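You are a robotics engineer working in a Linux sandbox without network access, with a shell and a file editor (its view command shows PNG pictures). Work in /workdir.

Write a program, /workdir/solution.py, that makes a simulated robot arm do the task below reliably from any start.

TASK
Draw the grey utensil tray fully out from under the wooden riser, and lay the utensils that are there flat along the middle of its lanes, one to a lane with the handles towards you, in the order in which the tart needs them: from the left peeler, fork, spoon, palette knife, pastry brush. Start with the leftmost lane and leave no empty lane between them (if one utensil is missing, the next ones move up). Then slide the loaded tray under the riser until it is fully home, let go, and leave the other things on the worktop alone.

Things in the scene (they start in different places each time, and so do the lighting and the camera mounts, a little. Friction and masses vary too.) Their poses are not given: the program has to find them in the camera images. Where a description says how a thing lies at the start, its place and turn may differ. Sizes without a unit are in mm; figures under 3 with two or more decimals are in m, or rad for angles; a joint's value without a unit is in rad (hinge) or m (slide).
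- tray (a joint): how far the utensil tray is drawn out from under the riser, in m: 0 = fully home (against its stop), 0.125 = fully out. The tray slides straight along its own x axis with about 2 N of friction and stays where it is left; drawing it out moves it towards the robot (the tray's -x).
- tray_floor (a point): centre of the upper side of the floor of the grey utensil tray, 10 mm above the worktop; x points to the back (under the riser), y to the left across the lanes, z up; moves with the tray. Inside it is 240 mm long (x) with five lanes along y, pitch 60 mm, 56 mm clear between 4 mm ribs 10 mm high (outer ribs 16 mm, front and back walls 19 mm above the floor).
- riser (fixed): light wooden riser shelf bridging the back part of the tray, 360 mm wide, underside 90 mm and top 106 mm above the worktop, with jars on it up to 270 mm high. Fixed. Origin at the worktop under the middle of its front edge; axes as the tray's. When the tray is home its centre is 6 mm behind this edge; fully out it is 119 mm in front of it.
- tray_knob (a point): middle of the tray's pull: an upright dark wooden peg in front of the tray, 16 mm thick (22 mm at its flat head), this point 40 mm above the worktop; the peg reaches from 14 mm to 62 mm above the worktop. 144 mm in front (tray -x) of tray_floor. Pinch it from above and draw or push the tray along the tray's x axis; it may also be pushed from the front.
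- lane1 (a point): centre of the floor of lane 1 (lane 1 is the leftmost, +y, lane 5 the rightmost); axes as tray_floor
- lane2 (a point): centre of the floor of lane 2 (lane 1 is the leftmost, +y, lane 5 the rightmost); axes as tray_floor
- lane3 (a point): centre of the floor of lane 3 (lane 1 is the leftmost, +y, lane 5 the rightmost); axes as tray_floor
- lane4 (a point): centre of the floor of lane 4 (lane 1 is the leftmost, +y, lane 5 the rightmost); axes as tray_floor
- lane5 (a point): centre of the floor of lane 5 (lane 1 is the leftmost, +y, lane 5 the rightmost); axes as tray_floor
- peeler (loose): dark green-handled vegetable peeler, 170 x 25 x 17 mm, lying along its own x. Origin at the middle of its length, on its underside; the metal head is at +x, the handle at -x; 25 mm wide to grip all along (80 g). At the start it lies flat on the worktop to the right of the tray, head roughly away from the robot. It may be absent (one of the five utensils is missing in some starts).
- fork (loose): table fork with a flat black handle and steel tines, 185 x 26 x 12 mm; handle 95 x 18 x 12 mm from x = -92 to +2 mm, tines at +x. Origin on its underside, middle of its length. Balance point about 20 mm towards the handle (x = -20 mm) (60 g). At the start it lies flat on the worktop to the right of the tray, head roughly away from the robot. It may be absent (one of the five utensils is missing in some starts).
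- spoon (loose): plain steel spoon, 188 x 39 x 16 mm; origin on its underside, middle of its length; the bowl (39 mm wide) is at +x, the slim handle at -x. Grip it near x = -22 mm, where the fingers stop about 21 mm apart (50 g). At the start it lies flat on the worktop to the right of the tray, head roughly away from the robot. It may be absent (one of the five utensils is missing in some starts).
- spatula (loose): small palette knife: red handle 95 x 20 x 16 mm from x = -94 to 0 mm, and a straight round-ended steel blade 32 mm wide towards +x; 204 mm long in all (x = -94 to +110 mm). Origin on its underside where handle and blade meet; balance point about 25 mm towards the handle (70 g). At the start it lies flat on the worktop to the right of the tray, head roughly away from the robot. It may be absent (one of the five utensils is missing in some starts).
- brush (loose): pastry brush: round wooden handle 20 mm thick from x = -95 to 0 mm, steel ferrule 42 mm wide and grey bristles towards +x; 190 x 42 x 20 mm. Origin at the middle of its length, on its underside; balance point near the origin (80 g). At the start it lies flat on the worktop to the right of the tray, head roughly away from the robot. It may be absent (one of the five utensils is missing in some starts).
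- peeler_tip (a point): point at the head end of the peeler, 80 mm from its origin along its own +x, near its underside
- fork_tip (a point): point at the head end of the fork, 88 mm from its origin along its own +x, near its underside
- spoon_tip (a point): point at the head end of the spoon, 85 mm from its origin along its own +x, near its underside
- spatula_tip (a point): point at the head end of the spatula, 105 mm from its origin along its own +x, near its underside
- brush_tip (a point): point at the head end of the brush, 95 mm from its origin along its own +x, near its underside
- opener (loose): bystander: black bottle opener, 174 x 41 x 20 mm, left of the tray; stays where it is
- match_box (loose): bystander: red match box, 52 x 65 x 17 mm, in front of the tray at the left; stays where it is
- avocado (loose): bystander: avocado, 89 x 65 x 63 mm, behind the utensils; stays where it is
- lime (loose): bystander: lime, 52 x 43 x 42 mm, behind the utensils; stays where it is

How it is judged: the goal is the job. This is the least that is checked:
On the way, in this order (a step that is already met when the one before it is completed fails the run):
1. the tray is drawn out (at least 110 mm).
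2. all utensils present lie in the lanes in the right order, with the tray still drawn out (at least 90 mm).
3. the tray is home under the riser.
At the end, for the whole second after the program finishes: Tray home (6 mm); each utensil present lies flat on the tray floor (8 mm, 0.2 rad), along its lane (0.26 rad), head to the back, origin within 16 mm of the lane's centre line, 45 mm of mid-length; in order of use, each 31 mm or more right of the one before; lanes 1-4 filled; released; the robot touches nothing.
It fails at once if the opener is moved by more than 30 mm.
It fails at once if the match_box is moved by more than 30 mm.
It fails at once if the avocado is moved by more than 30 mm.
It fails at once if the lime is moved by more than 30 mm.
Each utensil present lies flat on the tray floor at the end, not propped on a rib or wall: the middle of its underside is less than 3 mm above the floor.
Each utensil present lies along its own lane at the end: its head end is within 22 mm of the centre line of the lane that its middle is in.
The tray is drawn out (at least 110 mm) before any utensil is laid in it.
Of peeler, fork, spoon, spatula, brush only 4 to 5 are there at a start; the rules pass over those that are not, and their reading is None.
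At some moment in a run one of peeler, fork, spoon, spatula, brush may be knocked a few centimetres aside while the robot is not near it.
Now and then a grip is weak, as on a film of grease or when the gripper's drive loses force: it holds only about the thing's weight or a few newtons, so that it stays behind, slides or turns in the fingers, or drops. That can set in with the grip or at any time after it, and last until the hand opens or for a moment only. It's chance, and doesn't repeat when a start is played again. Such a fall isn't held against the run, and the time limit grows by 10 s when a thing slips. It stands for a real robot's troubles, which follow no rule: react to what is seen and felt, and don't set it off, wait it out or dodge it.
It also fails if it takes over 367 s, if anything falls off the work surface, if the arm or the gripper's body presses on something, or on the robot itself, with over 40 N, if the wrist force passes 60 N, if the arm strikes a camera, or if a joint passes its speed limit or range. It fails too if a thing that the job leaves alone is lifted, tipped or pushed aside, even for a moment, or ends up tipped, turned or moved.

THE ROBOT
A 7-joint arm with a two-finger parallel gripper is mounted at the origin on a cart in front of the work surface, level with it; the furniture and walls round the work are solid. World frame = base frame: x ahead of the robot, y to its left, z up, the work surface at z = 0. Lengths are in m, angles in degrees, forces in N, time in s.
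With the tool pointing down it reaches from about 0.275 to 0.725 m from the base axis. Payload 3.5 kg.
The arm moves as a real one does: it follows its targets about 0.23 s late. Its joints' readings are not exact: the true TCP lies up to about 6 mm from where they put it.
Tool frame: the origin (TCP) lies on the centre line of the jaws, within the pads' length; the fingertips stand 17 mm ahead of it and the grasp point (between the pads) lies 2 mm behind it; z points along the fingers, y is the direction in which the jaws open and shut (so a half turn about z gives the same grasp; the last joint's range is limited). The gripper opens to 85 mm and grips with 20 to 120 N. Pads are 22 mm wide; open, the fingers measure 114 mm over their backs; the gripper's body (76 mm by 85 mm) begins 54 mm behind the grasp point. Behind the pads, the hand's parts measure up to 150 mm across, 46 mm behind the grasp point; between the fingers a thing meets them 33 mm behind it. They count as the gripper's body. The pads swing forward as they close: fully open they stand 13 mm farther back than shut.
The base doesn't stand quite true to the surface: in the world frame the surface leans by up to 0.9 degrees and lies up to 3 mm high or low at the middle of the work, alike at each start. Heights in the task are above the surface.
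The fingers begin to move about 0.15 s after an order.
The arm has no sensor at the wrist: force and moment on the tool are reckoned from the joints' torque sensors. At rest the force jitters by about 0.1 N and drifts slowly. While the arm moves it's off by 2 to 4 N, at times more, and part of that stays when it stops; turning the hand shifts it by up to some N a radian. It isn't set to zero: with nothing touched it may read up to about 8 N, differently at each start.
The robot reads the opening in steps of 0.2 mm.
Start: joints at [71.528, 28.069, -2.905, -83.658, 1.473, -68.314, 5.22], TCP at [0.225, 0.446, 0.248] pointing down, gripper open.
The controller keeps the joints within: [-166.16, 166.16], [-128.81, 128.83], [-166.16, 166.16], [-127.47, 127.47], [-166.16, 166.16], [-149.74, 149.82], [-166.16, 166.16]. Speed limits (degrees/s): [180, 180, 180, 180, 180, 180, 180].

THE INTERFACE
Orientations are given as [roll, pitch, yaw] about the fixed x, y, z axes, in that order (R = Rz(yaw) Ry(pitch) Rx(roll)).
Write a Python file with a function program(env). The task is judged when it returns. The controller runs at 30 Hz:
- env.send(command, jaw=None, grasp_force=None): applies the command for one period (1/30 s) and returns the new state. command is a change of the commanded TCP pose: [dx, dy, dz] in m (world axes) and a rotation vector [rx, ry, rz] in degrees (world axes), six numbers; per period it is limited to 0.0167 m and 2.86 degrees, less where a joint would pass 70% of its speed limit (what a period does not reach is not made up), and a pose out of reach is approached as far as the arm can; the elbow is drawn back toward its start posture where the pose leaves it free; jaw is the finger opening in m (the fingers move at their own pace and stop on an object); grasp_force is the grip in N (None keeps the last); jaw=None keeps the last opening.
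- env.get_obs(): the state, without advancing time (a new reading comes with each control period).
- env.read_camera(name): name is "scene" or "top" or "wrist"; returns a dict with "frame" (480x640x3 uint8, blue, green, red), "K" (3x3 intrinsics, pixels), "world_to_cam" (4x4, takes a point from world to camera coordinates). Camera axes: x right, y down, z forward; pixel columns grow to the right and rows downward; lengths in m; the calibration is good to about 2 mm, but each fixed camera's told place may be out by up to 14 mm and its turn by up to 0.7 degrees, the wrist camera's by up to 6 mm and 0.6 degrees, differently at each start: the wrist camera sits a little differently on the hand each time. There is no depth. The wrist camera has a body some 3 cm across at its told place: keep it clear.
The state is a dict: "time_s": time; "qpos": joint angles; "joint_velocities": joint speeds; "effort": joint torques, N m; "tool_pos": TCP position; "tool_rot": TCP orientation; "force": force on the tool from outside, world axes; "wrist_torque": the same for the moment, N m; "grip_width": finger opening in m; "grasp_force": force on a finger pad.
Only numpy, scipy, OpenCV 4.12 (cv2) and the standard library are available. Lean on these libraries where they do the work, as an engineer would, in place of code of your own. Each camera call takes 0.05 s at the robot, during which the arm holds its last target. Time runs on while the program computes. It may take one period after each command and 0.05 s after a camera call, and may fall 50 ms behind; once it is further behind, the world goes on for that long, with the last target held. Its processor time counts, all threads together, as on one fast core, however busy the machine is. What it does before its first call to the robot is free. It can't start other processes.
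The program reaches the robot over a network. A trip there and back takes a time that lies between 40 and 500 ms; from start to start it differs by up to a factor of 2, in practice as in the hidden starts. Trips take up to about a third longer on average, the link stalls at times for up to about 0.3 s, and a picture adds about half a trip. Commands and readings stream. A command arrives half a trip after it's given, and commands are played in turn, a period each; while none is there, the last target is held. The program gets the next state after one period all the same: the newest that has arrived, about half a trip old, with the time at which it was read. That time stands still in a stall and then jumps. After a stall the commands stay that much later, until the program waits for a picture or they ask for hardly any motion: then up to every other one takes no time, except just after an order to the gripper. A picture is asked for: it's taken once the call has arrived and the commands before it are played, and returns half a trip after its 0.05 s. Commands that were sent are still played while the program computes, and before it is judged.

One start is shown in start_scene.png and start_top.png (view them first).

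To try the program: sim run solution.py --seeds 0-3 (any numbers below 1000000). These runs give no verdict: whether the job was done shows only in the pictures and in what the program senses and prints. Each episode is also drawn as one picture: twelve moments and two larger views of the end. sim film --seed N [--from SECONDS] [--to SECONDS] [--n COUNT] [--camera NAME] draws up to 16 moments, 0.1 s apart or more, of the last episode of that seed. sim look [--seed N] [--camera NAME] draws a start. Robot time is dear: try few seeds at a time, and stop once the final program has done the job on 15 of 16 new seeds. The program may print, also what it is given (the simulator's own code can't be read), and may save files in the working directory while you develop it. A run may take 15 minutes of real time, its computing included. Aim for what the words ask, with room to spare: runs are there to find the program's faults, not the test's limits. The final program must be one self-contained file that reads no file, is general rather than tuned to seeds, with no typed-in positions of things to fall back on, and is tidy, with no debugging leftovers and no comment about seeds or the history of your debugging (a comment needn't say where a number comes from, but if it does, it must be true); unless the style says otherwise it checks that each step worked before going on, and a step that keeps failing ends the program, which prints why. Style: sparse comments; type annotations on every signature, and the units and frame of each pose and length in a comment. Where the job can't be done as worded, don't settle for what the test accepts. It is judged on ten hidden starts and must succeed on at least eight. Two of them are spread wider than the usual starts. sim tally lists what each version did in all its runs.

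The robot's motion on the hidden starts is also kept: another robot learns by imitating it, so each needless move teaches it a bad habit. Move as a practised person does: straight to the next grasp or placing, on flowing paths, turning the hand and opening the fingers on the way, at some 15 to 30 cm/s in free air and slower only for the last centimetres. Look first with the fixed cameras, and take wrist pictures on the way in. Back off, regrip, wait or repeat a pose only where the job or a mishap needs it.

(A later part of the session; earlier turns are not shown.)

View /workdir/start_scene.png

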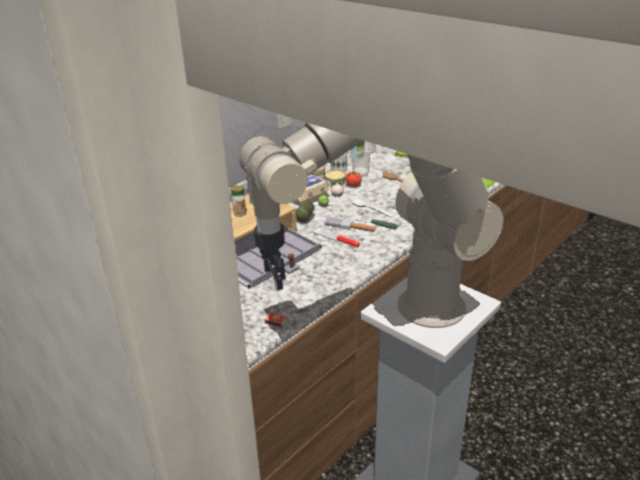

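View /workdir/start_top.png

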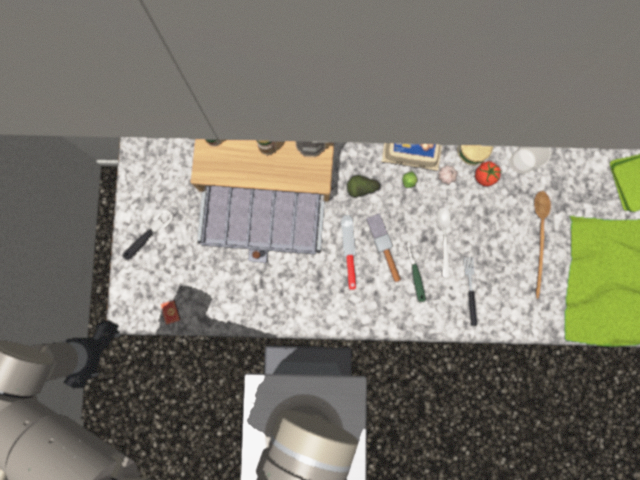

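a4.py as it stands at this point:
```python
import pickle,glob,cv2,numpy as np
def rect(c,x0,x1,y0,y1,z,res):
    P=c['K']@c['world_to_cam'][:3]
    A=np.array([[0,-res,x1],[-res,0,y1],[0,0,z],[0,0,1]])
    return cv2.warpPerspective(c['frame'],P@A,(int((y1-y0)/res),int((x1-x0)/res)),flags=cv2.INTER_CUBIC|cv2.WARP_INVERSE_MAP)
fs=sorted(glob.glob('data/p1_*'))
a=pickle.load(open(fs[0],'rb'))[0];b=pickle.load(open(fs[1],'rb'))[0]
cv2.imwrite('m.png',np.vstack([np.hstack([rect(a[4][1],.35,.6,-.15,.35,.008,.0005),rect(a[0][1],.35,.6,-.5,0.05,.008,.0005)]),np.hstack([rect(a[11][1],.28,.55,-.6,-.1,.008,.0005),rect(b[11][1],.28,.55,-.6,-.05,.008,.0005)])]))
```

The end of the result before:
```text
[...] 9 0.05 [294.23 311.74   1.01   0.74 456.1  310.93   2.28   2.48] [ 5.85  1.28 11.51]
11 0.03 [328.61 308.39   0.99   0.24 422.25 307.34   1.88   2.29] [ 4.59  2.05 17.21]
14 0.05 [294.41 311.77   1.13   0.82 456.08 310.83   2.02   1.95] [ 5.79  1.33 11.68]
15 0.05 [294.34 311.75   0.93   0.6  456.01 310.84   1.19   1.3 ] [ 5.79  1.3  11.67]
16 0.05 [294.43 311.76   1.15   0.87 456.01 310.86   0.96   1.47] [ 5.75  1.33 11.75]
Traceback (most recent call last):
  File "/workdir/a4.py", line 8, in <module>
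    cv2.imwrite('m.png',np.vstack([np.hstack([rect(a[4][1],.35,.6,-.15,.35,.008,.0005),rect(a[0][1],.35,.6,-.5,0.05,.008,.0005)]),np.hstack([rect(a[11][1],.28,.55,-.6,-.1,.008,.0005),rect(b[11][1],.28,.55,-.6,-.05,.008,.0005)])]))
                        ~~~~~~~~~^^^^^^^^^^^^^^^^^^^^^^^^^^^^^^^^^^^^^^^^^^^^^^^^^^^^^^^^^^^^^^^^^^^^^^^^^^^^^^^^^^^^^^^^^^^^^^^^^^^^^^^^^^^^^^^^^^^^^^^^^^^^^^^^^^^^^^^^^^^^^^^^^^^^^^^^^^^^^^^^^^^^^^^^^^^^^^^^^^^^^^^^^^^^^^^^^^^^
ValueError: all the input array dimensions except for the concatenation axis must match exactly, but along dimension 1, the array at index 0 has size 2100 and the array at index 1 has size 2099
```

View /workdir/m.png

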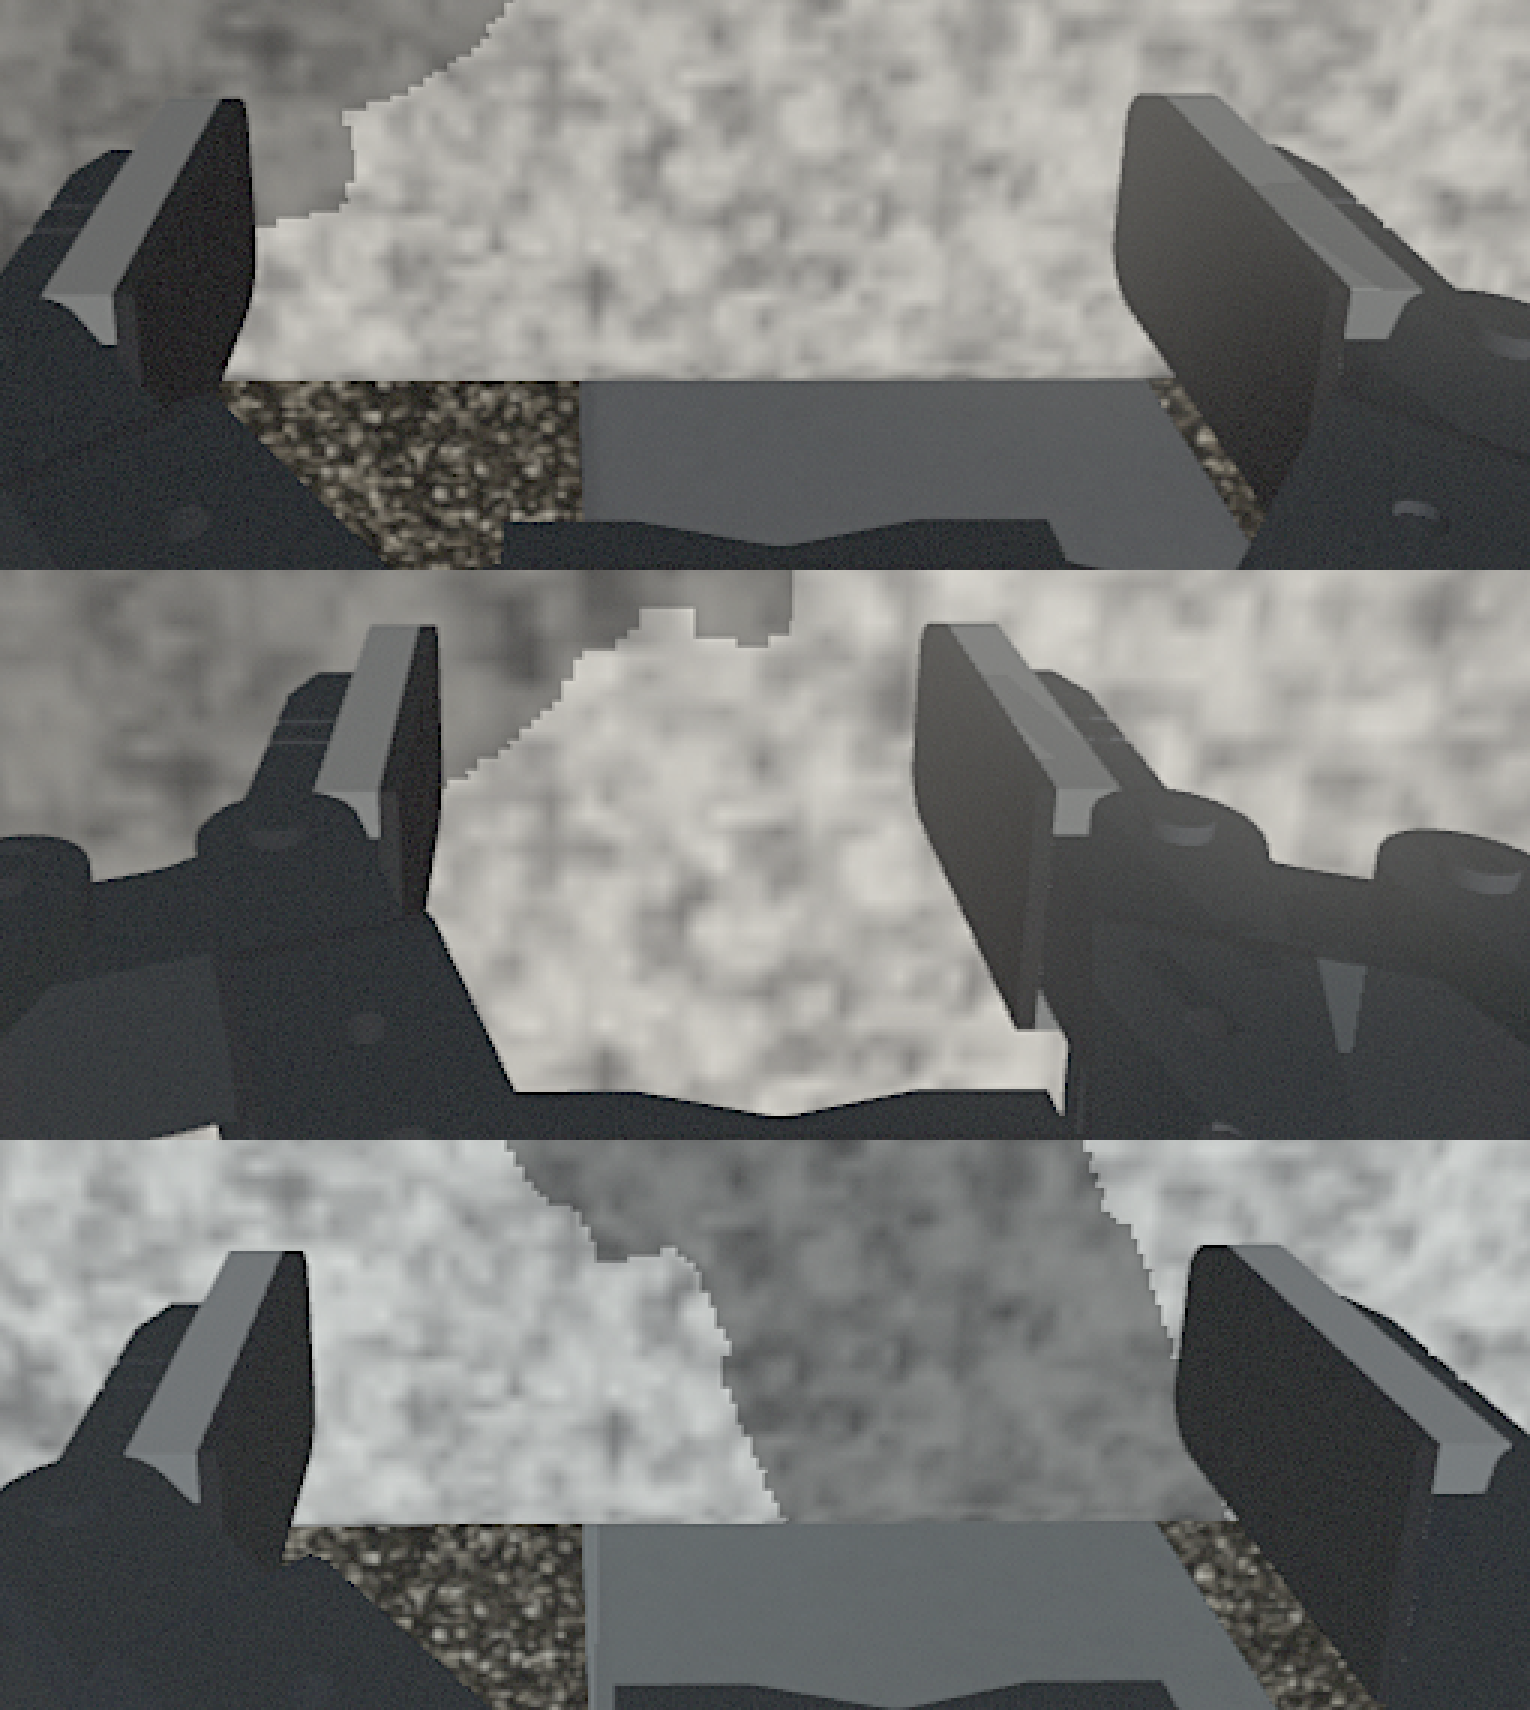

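```bash
cd /workdir; sed -i 's/int((y1-y0)\/res),int((x1-x0)\/res)/round((y1-y0)\/res),round((x1-x0)\/res)/' a4.py; python3 a4.py; ls tops | wc -l
```

View /workdir/m.png

```text
11
```

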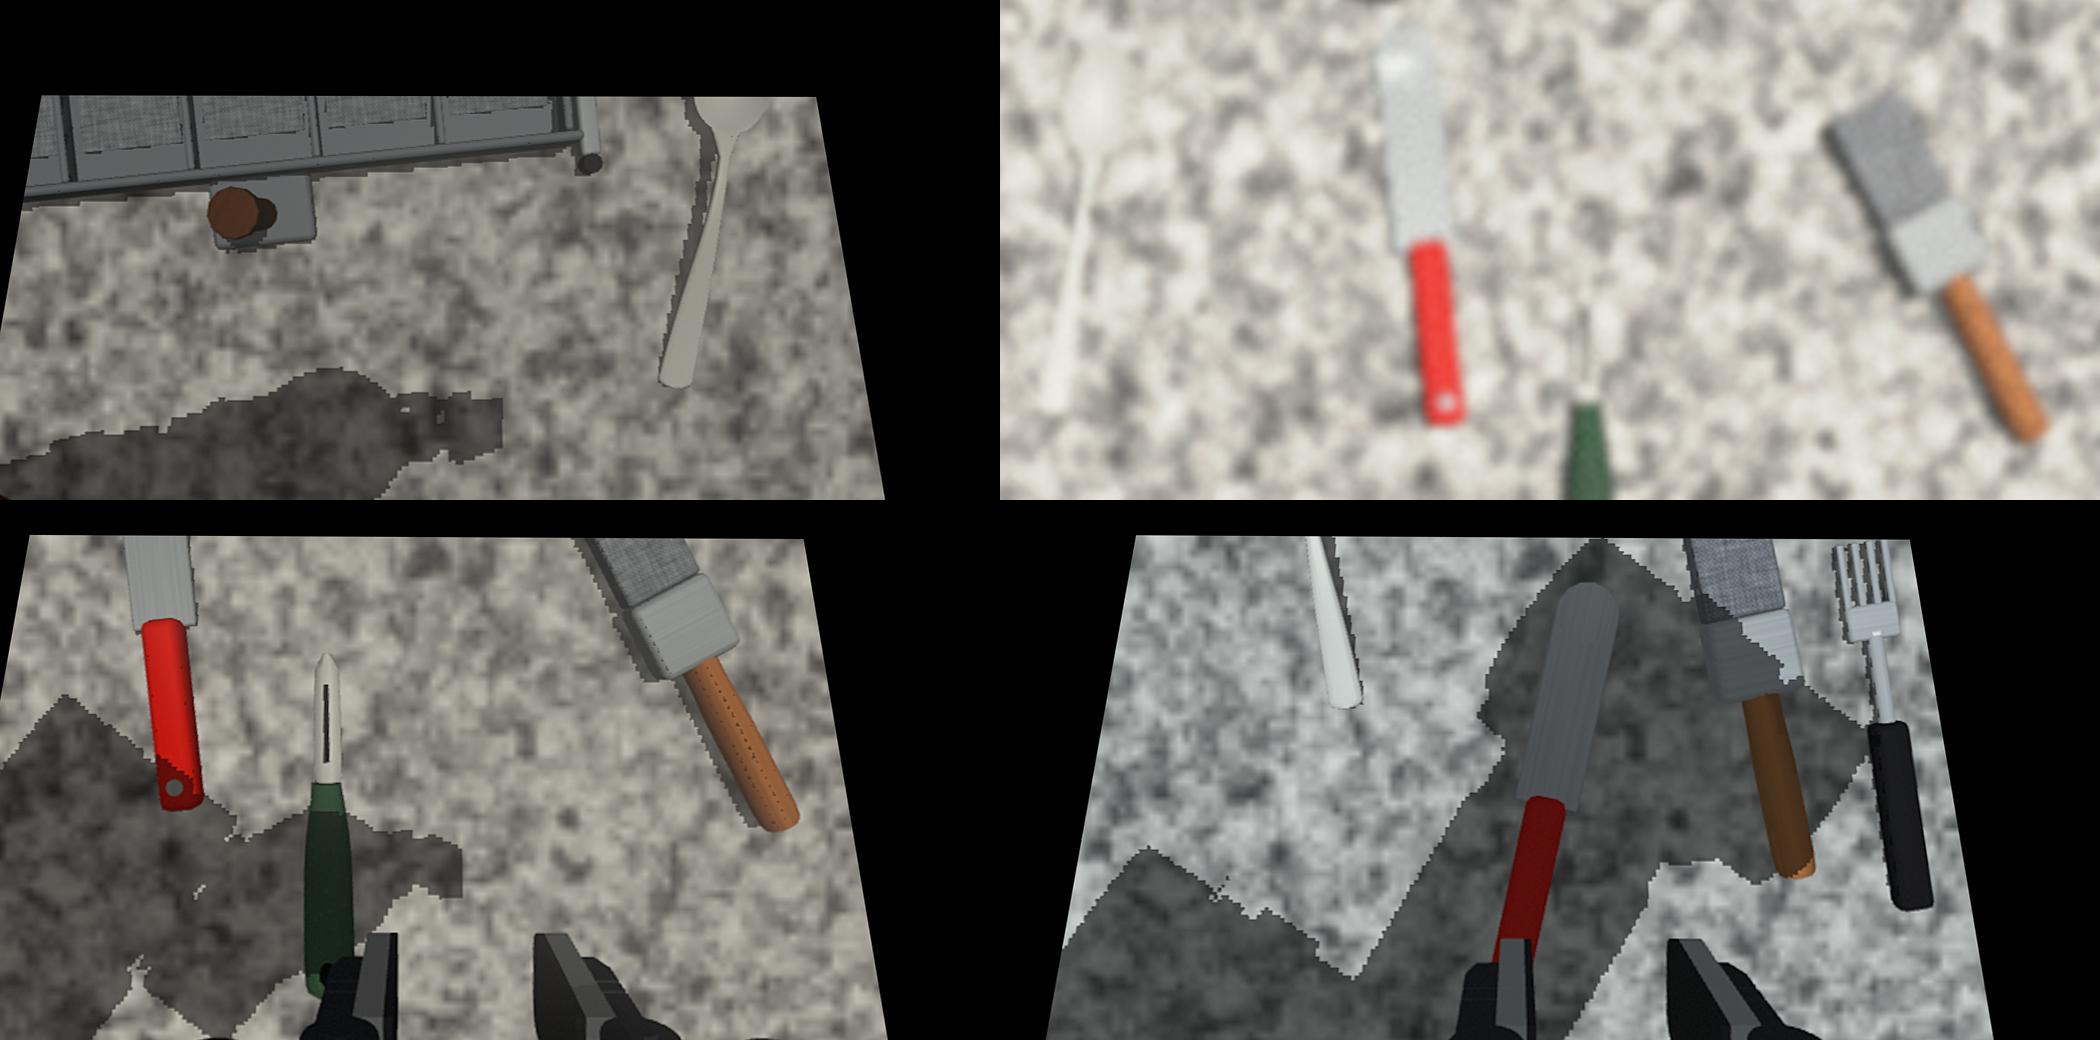

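```bash
cd /workdir; cat > part1.py <<'E'
"""Draw out the utensil tray, lay the utensils in its lanes and slide it home.

Lengths are in m and angles in rad unless a comment says otherwise. A "pose" is
[x, y, yaw] in the world frame; a "height" is measured up from the worktop.
"""
from __future__ import annotations

from dataclasses import dataclass, field
from typing import Any, Callable, Optional, Sequence

import cv2
import numpy as np
from scipy.optimize import least_squares, minimize
from scipy.spatial.transform import Rotation

Array = np.ndarray
cv2.setNumThreads(1)

# Tray and riser, m, tray frame (origin at the middle of the floor, x to the back).
TRAVEL = 0.125
HOME_BEHIND_EDGE = 0.006
KNOB_X = -0.144
LANE_PITCH = 0.060
TRAY_HALF = (0.126, 0.156)
RISER_HALF_WIDTH = 0.180
# Heights, m above the worktop.
FLOOR, RIB_TOP, WALL_TOP, KNOB_TOP, RISER_UNDERSIDE = 0.010, 0.020, 0.029, 0.062, 0.090

PAD_HALF = 0.011  # m, half a pad's width along tool x
MM = 0.001  # m, pixel size of the top-down maps


class Failure(Exception):
    """A step that could not be done."""


@dataclass(frozen=True)
class Kind:
    """A utensil's shape; lengths in m in its own frame (x towards the head)."""

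    name: str
    profile: tuple[tuple[int, float], ...]  # (x, width), mm
    mark_end: float  # the part behind this x is what the cameras look for
    grip_x: float
    grip_width: float
    thickness: float

    def outline(self, end: float = 1.0) -> Array:
        """Outline of the part behind x = end; m, own frame."""
        side = np.array([(x * MM, w * MM / 2) for x, w in self.profile if x * MM <= end + 1e-6])
        return np.vstack([side, side[::-1] * [1, -1]])

    @property
    def middle_x(self) -> float:
        return (self.profile[0][0] + self.profile[-1][0]) * MM / 2


KINDS = (
    Kind("peeler", ((-85, 10), (-80, 20), (-60, 24), (-25, 25), (0, 22), (21, 15), (22, 13), (75, 13), (85, 2)),
         0.021, -0.020, 0.025, 0.017),
    Kind("fork", ((-92, 18), (2, 18), (3, 7), (44, 7), (45, 26), (93, 26)), 0.002, -0.020, 0.018, 0.012),
    Kind("spoon", ((-94, 10), (-90, 17), (-60, 14), (-20, 9), (15, 6), (28, 8), (36, 22), (48, 35), (62, 39),
                   (76, 34), (88, 21), (94, 6)), 0.094, -0.022, 0.021, 0.016),
    Kind("palette knife", ((-94, 20), (0, 20), (1, 30), (95, 32), (105, 24), (110, 8)), 0.0, -0.025, 0.020, 0.016),
    Kind("brush", ((-95, 16), (-91, 20), (0, 20), (1, 42), (95, 42)), 0.0, -0.017, 0.020, 0.020),
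)
PEELER, FORK, SPOON, KNIFE, BRUSH = KINDS


def wrap(angle: float) -> float:
    return (angle + np.pi) % (2 * np.pi) - np.pi


def turn(yaw: float) -> Array:
    return np.array([[np.cos(yaw), -np.sin(yaw)], [np.sin(yaw), np.cos(yaw)]])


def to_world(pose: Array, points: Any) -> Array:
    """Points (m) given in the frame of pose, in the world frame."""
    return np.asarray(points, float) @ turn(pose[2]).T + pose[:2]


def to_local(pose: Array, points: Any) -> Array:
    """World points (m) in the frame of pose."""
    return (np.asarray(points, float) - pose[:2]) @ turn(pose[2])


def shifted(pose: Array, x: float, y: float = 0.0) -> Array:
    """The pose moved by (x, y), m in its own frame."""
    return np.append(to_world(pose, [x, y]), pose[2])


def box(x0: float, x1: float, half_y: float) -> Array:
    return np.array([[x0, -half_y], [x1, -half_y], [x1, half_y], [x0, half_y]])


def ramp(value: Any, zero: float, one: float) -> Any:
    return np.clip((value - zero) / (one - zero), 0, 1)


def blur(image: Array, sigma: float) -> Array:
    return cv2.GaussianBlur(image, (0, 0), sigma)


def fill(shape: Sequence[int], polygon: Array) -> Array:
    """Mask of a polygon given in pixels."""
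    return cv2.fillPoly(np.zeros(shape[:2], np.uint8), [np.round(polygon * 16).astype(np.int32)], 1, shift=4)


def grown(mask: Array, pixels: int) -> Array:
    return cv2.dilate(mask, cv2.getStructuringElement(cv2.MORPH_ELLIPSE, (2 * pixels + 1,) * 2))


def fingertip_z(opening: float) -> float:
    """How far the fingertips stand ahead of the TCP (m, tool z) at a jaw opening (m)."""
    return float(np.interp(opening, [0, 0.02, 0.03, 0.05, 0.07, 0.0853], [0.017, 0.0167, 0.016, 0.0138, 0.0094, 0.004]))


# ---------------------------------------------------------------- pictures


@dataclass
class View:
    """One picture with its camera; transforms are 4x4, m."""

    frame: Array
    K: Array
    cam_to_world: Array
    clear: Array  # mask of the pixels that the hand does not cover
    plane: Array = field(default_factory=lambda: np.zeros(3))  # worktop: z = plane . [x, y, 1], world

    def ground_to_pixel(self, height: float) -> Array:
        """Homography from world [x, y] at a height to pixels."""
        lift = np.array([[1, 0, 0], [0, 1, 0], self.plane + [0, 0, height], [0, 0, 1]])
        return self.K @ np.linalg.inv(self.cam_to_world)[:3] @ lift


class Map:
    """Top-down map of a view at one height, a pixel per mm; columns run along world x, rows along y."""

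    def __init__(self, view: View, centre: Array, half: Sequence[float], height: float) -> None:
        self.corner = np.asarray(centre[:2]) - half  # m, world
        size = tuple(int(2 * h / MM) for h in half)
        self.to_pixel = view.ground_to_pixel(height) @ [[MM, 0, self.corner[0]], [0, MM, self.corner[1]], [0, 0, 1]]
        flags = cv2.WARP_INVERSE_MAP | cv2.INTER_LINEAR
        self.valid = cv2.warpPerspective(view.clear, self.to_pixel, size, flags=cv2.WARP_INVERSE_MAP) > 0
        picture = cv2.warpPerspective(view.frame, self.to_pixel, size, flags=flags, borderMode=cv2.BORDER_REPLICATE)
        blue, green, red = cv2.split(cv2.log(picture.astype(np.float32) + 10))
        self.light = (blue + green + red) / 3
        sample = np.log(view.frame[::8, ::8].reshape(-1, 3) + 10.0)
        white = np.median(sample[sample.mean(1) >= np.percentile(sample.mean(1), 70)], axis=0)
        self.redness = red - green - np.float32(white[2] - white[1])
        self.yellowness = green - blue - np.float32(white[1] - white[0])

    def pixels(self, points: Array) -> Array:
        return (points - self.corner) / MM

    def region(self, pose: Array, polygon: Array, margin: int = 0) -> Array:
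        """Mask of a polygon (m, in the frame of pose), grown by a margin in mm."""
        return grown(fill(self.valid.shape, self.pixels(to_world(pose, polygon))), margin) > 0

    def hue(self, degrees: float, tolerance: float, strength: float) -> Array:
        """0..1: the colour lies in this direction of the redness-yellowness plane, at this strength."""
        c, s = np.float32(np.cos(np.radians(degrees))), np.float32(np.sin(np.radians(degrees)))
        along, across = c * self.redness + s * self.yellowness, c * self.yellowness - s * self.redness
        off = cv2.phase(along, np.abs(across), angleInDegrees=True)
        return ramp(along, 0.4 * strength, strength) * ramp(off, tolerance + 8, tolerance - 4)

    def colourless(self) -> Array:
        return ramp(cv2.magnitude(self.redness, self.yellowness), 0.30, 0.15)

    def relief(self, operation: int, size: int) -> Array:
        """How much darker (black hat) or lighter (top hat) than its surroundings a narrow thing is."""
        return cv2.morphologyEx(blur(self.light, 1.0), operation, np.ones((size, size), np.uint8))


class Stencil:
    """A shape and a rim round it, to be matched against a cue map."""

    def __init__(self, polygon: Array, rim: int, open_back: bool = False) -> None:
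        low = np.floor(polygon.min(0) / MM) - rim - 1
        size = (np.ceil(polygon.max(0) / MM) + rim + 2 - low).astype(int)
        size += size % 2
        fine = fill(size[::-1] * 4, (polygon / MM - low) * 4 + 1.5).astype(np.float32)
        inside = cv2.resize(fine, tuple(size), interpolation=cv2.INTER_AREA)
        outside = grown((inside > 0.5).astype(np.uint8), rim) * (1 - inside)
        if open_back:
            outside[:, -rim - 3:] = 0
        self.weights = (inside / inside.sum() - outside / outside.sum()) / 2
        self.corner = low * MM  # m, own frame

    def sample(self, image: Array, corner: Array, pose: Array, pad: int = 0, step: int = 1) -> Array:
        """The image (its first pixel at corner, step mm a pixel) under the stencil laid at pose."""
        origin = (to_world(pose, self.corner + ((step - 1) / 2 - pad * step) * MM) - corner) / (step * MM)
        size = (self.weights.shape[1] // step + 2 * pad, self.weights.shape[0] // step + 2 * pad)
        return cv2.warpAffine(image, np.c_[turn(pose[2]), origin], size, flags=cv2.WARP_INVERSE_MAP | cv2.INTER_LINEAR)

    def find(self, cue: Array, area: Map, guess: Array, radius: float, swing: float) -> tuple[Array, float]:
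        """Best pose within a radius (m) and a swing (rad) of the guess, and its score (1 is perfect)."""
        signed = ((2 * cue - 1) * area.valid).astype(np.float32)
        coarse, weights = (cv2.resize(a, None, fx=0.5, fy=0.5, interpolation=cv2.INTER_AREA)
                           for a in (signed, self.weights))
        pad = int(radius / (2 * MM))
        candidates = []
        for yaw in guess[2] + np.linspace(-swing, swing, 2 * int(np.ceil(swing / 0.08)) + 1):
            pose = np.append(guess[:2], yaw)
            window = self.sample(coarse, area.corner + MM / 2, pose, pad, 2)
            _, score, _, at = cv2.minMaxLoc(cv2.matchTemplate(window, weights, cv2.TM_CCORR))
            candidates.append((score, shifted(pose, *((np.array(at) - pad) * 2 * MM))))
        start = max(candidates, key=lambda c: c[0])[1]
        smooth = blur(signed, 0.8)
        unit = np.array([MM, MM, 0.015 if swing else 0.0])

        def cost(step: Array) -> float:
            return -float(np.vdot(self.sample(smooth, area.corner, start + step * unit), self.weights))

        best = minimize(cost, np.zeros(3), method="Nelder-Mead", options={
            "initial_simplex": np.vstack([np.zeros(3), 1.5 * np.eye(3)]), "xatol": 0.1, "fatol": 1e-3})
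        return start + best.x * unit, -best.fun


STENCILS = {kind: Stencil(kind.outline(kind.mark_end), 5) for kind in KINDS}
KNOB_STENCIL = Stencil(0.011 * np.array([[np.cos(a), np.sin(a)] for a in np.arange(24) * np.pi / 12]), 4)
RISER_STENCIL = Stencil(box(0.0, 0.020, RISER_HALF_WIDTH), 14, open_back=True)


def utensil_cue(kind: Kind, area: Map, tray: Array, close_up: bool) -> Array:
    """0..1: how much each pixel looks like the utensil's handle (for the spoon, like its steel)."""
    if kind is PEELER:
        return area.hue(145, 22, 0.22)
    if kind is KNIFE:
        return area.hue(3, 16, 0.6)
    if kind is BRUSH:
        return area.hue(50, 16, 0.35)
    if kind is FORK:
        return ramp(area.relief(cv2.MORPH_BLACKHAT, 31), *((0.35, 0.6) if close_up else (0.5, 0.85))) * area.colourless()
    if close_up:
        light = blur(area.light, 0.6)
        slope = cv2.magnitude(cv2.Sobel(light, -1, 1, 0, scale=1 / 8), cv2.Sobel(light, -1, 0, 1, scale=1 / 8))
        on_worktop = ramp(slope, 0.018, 0.006)
    else:
        small = cv2.resize(area.light, None, fx=0.125, fy=0.125, interpolation=cv2.INTER_AREA)
        level = cv2.medianBlur(np.uint8(np.clip((small - 3.5) * 120, 0, 255)), 15).astype(np.float32) / 120 + 3.5
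        on_worktop = ramp(area.light - cv2.resize(level, area.light.shape[::-1]), 0.0, 0.07)
    in_tray = ramp(area.relief(cv2.MORPH_TOPHAT, 45), 0.25, 0.45)
    return np.where(area.region(tray, box(-TRAY_HALF[0], *TRAY_HALF)), in_tray, on_worktop) * area.colourless()


def find_knob(view: View, guess: Array, radius: float) -> tuple[Array, float]:
    """World [x, y] of the knob's head, and the score."""
    area = Map(view, guess, (radius + 0.03,) * 2, KNOB_TOP)
    pose, score = KNOB_STENCIL.find(area.hue(35, 22, 0.25), area, guess, radius, 0.0)
    return pose[:2], score


def survey_tray(view: View) -> tuple[Array, float]:
    """From the top camera: the tray's pose when home, and how far it is drawn out (m)."""
    middle = np.array([0.6, 0.1, 0.0])  # middle of the search, world
    area = Map(view, middle, (0.25, 0.6), RISER_UNDERSIDE)
    edge, score = RISER_STENCIL.find(area.hue(60, 24, 0.18), area, middle, 0.3, 0.4)
    if score < 0.4:
        raise Failure("the riser is not to be seen")
    knob, score = find_knob(view, shifted(edge, KNOB_X - 0.04), 0.06)
    if score < 0.3:
        raise Failure("the tray's knob is not to be seen")
    along, across = to_local(edge, knob)
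    return shifted(edge, HOME_BEHIND_EDGE, across), HOME_BEHIND_EDGE + KNOB_X - along


def survey_utensils(view: View, tray: Array) -> dict[Kind, tuple[Array, float]]:
    """From the top camera: the best pose and score of each utensil to the right of the tray."""
    middle = np.array([0.45, tray[1] - 0.47, 0.0])  # middle of the search, world
    area = Map(view, middle, (0.3, 0.4), 0.008)
    free = ~area.region(tray, box(-1, 1, TRAY_HALF[1] + 0.015))
    found = {}
    for kind in (KNIFE, PEELER, BRUSH, FORK, SPOON):
        found[kind] = pose, score = STENCILS[kind].find(utensil_cue(kind, area, tray, False) * free, area, middle, 0.34, 1.2)
        if score > 0.55:
            free &= ~area.region(pose, kind.outline(), 2)
    return found
E
cat > t_top.py <<'E'
import sys,glob,pickle,time
from part1 import *
np.set_printoptions(precision=3,suppress=True,linewidth=200)
c=pickle.load(open(sorted(glob.glob('data/p1_*'))[1],'rb'))[0][0][1]
outs=[]
for s in range(len(glob.glob('tops/*'))):
    im=cv2.imread(f'tops/{s}.png');v=View(im,c['K'],np.linalg.inv(c['world_to_cam']),np.ones((480,640),np.uint8))
    t=time.process_time()
    home,out=survey_tray(v);f=survey_utensils(v,shifted(home,-out))
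    print(s,home,round(out*1000,1),[round(f[k][1],2) for k in KINDS],round(time.process_time()-t,2))
    big=cv2.resize(im,None,fx=2,fy=2)
    def draw(P,h,col):
        q=cv2.perspectiveTransform(P[None],v.ground_to_pixel(h))[0];cv2.polylines(big,[np.round(q*2+.5).astype(np.int32)],True,col,1)
    for k,(p,sc) in f.items():draw(to_world(p,k.outline()),.008,(255,0,0) if sc>.5 else (0,0,255))
    draw(to_world(shifted(home,-out),box(-.126,.126,.156)),.02,(0,255,0))
    o=big[260:700,300:1140].copy();cv2.putText(o,str(s),(5,30),0,1,(0,255,255),2);outs.append(cv2.resize(o,None,fx=.6,fy=.6,interpolation=cv2.INTER_AREA))
while len(outs)%4:outs.append(outs[0]*0)
for k in range(0,len(outs),24):cv2.imwrite(f'm{k//24}.png',np.vstack([np.hstack(outs[i:i+4]) for i in range(k,min(k+24,len(outs)),4)]))
E
python3 t_top.py
```

View /workdir/m0.png

```text
0 [ 0.651  0.169 -0.123] 25.6 [np.float64(0.77), np.float64(0.77), np.float64(0.43), np.float64(0.8), np.float64(0.69)] 1.06
1 [0.673 0.257 0.126] 12.2 [np.float64(0.75), np.float64(0.14), np.float64(0.47), np.float64(0.82), np.float64(0.65)] 0.91
2 [ 0.637  0.15  -0.072] 16.0 [np.float64(0.73), np.float64(0.75), np.float64(0.41), np.float64(0.8), np.float64(0.7)] 0.78
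3 [0.591 0.234 0.033] 0.9 [np.float64(0.7), np.float64(0.72), np.float64(0.52), np.float64(0.81), np.float64(0.63)] 0.84
4 [ 0.675  0.195 -0.074] 19.7 [np.float64(0.78), np.float64(0.71), np.float64(0.57), np.float64(0.79), np.float64(0.69)] 0.97
5 [ 0.645  0.207 -0.033] -0.2 [np.float64(0.71), np.float64(0.65), np.float64(0.46), np.float64(0.78), np.float64(0.66)] 0.89
6 [ 0.606  0.164 -0.055] 27.9 [np.float64(0.56), np.float64(0.51), np.float64(0.53), np.float64(0.28), np.float64(0.55)] 0.81
7 [ 0.713  0.127 -0.055] 11.3 [np.float64(0.78), np.float64(0.15), np.float64(0.5), np.float64(0.82), np.float64(0.69)] 0.78
8 [0.623 0.129 0.118] 17.2 [np.float64(0.71), np.float64(0.68), np.float64(0.56), np.float64(0.78), np.float64(0.61)] 0.83
9 [0.675 0.189 0.055] 20.2 [np.float64(0.72), np.float64(0.67), np.float64(0.54), np.float64(0.78), np.float64(0.67)] 0.87
10 [ 0.654  0.154 -0.062] 13.9 [np.float64(0.64), np.float64(0.56), np.float64(0.43), np.float64(0.76), np.float64(0.63)] 0.83
11 [ 0.598  0.169 -0.122] 5.0 [np.float64(0.77), np.float64(0.75), np.float64(0.51), np.float64(0.81), np.float64(0.72)] 0.9
12 [0.71  0.093 0.026] 27.0 [np.float64(0.17), np.float64(0.71), np.float64(0.62), np.float64(0.31), np.float64(0.63)] 0.9
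13 [ 0.646  0.136 -0.037] 2.2 [np.float64(0.68), np.float64(0.36), np.float64(0.47), np.float64(0.26), np.float64(0.62)] 0.86
14 [0.648 0.19  0.112] 22.1 [np.float64(0.78), np.float64(0.78), np.float64(0.48), np.float64(0.79), np.float64(0.65)] 0.86
15 [ 0.628  0.203 -0.1  ] 18.8 [np.float64(0.63), np.float64(0.27), np.float64(0.39), np.float64(0.74), np.float64(0.58)] 0.79
16 [ 0.689  0.131 -0.035] 16.9 [np.float64(0.78), np.float64(0.76), np.float64(0.53), np.float64(0.79), np.float64(0.7)] 0.73
17 [ 0.666  0.205 -0.015] 9.0 [np.float64(0.69), np.float64(0.7), np.float64(0.53), np.float64(0.79), np.float64(0.56)] 0.89
18 [ 0.578  0.202 -0.091] 26.7 [np.float64(0.72), np.float64(0.74), np.float64(0.4), np.float64(0.76), np.float64(0.63)] 0.77
19 [ 0.619  0.182 -0.086] 6.7 [np.float64(0.75), np.float64(0.69), np.float64(0.53), np.float64(0.32), np.float64(0.7)] 0.49
20 [0.645 0.241 0.021] 12.9 [np.float64(0.76), np.float64(0.11), np.float64(0.43), np.float64(0.82), np.float64(0.3)] 0.73
21 [ 0.682  0.171 -0.125] 17.6 [np.float64(0.7), np.float64(0.75), np.float64(0.54), np.float64(0.31), np.float64(0.69)] 0.76
22 [0.668 0.14  0.009] 97.0 [np.float64(0.72), np.float64(0.7), np.float64(0.41), np.float64(0.77), np.float64(0.4)] 0.81
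23 [ 0.67   0.219 -0.111] 16.5 [np.float64(0.78), np.float64(0.65), np.float64(0.64), np.float64(0.79), np.float64(0.4)] 0.7
24 [0.609 0.237 0.006] 9.5 [np.float64(0.56), np.float64(0.61), np.float64(0.41), np.float64(0.78), np.float64(0.68)] 0.69
25 [ 0.629  0.214 -0.054] -0.4 [np.float64(0.53), np.float64(0.61), np.float64(0.58), np.float64(0.78), np.float64(0.55)] 0.64
26 [0.68  0.207 0.055] 23.3 [np.float64(0.65), np.float64(0.37), np.float64(0.5), np.float64(0.79), np.float64(0.62)] 0.67
27 [ 0.696  0.215 -0.067] 26.8 [np.float64(0.74), np.float64(0.77), np.float64(0.58), np.float64(0.32), np.float64(0.7)] 0.68
28 [ 0.64   0.233 -0.091] 2.2 [np.float64(0.79), np.float64(0.73), np.float64(0.53), np.float64(0.81), np.float64(0.73)] 0.69
29 [ 0.635  0.167 -0.058] 3.3 [np.float64(0.74), np.float64(0.14), np.float64(0.54), np.float64(0.79), np.float64(0.7)] 0.64
30 [0.714 0.114 0.001] 23.0 [np.float64(0.76), np.float64(0.76), np.float64(0.4), np.float64(0.31), np.float64(0.66)] 0.67
31 [ 0.665  0.22  -0.015] 19.0 [np.float64(0.74), np.float64(0.66), np.float64(0.54), np.float64(0.77), np.float64(0.62)] 0.74
32 [ 0.611  0.21  -0.046] 16.4 [np.float64(0.77), np.float64(0.72), np.float64(0.58), np.float64(0.81), np.float64(0.68)] 0.74
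33 [ 0.652  0.162 -0.063] 20.7 [np.float64(0.17), np.float64(0.8), np.float64(0.54), np.float64(0.81), np.float64(0.72)] 0.71
34 [0.62  0.205 0.062] 14.0 [np.float64(0.17), np.float64(0.57), np.float64(0.51), np.float64(0.74), np.float64(0.55)] 0.72
35 [0.589 0.185 0.098] 3.0 [np.float64(0.58), np.float64(0.61), np.float64(0.44), np.float64(0.29), np.float64(0.52)] 0.75
```

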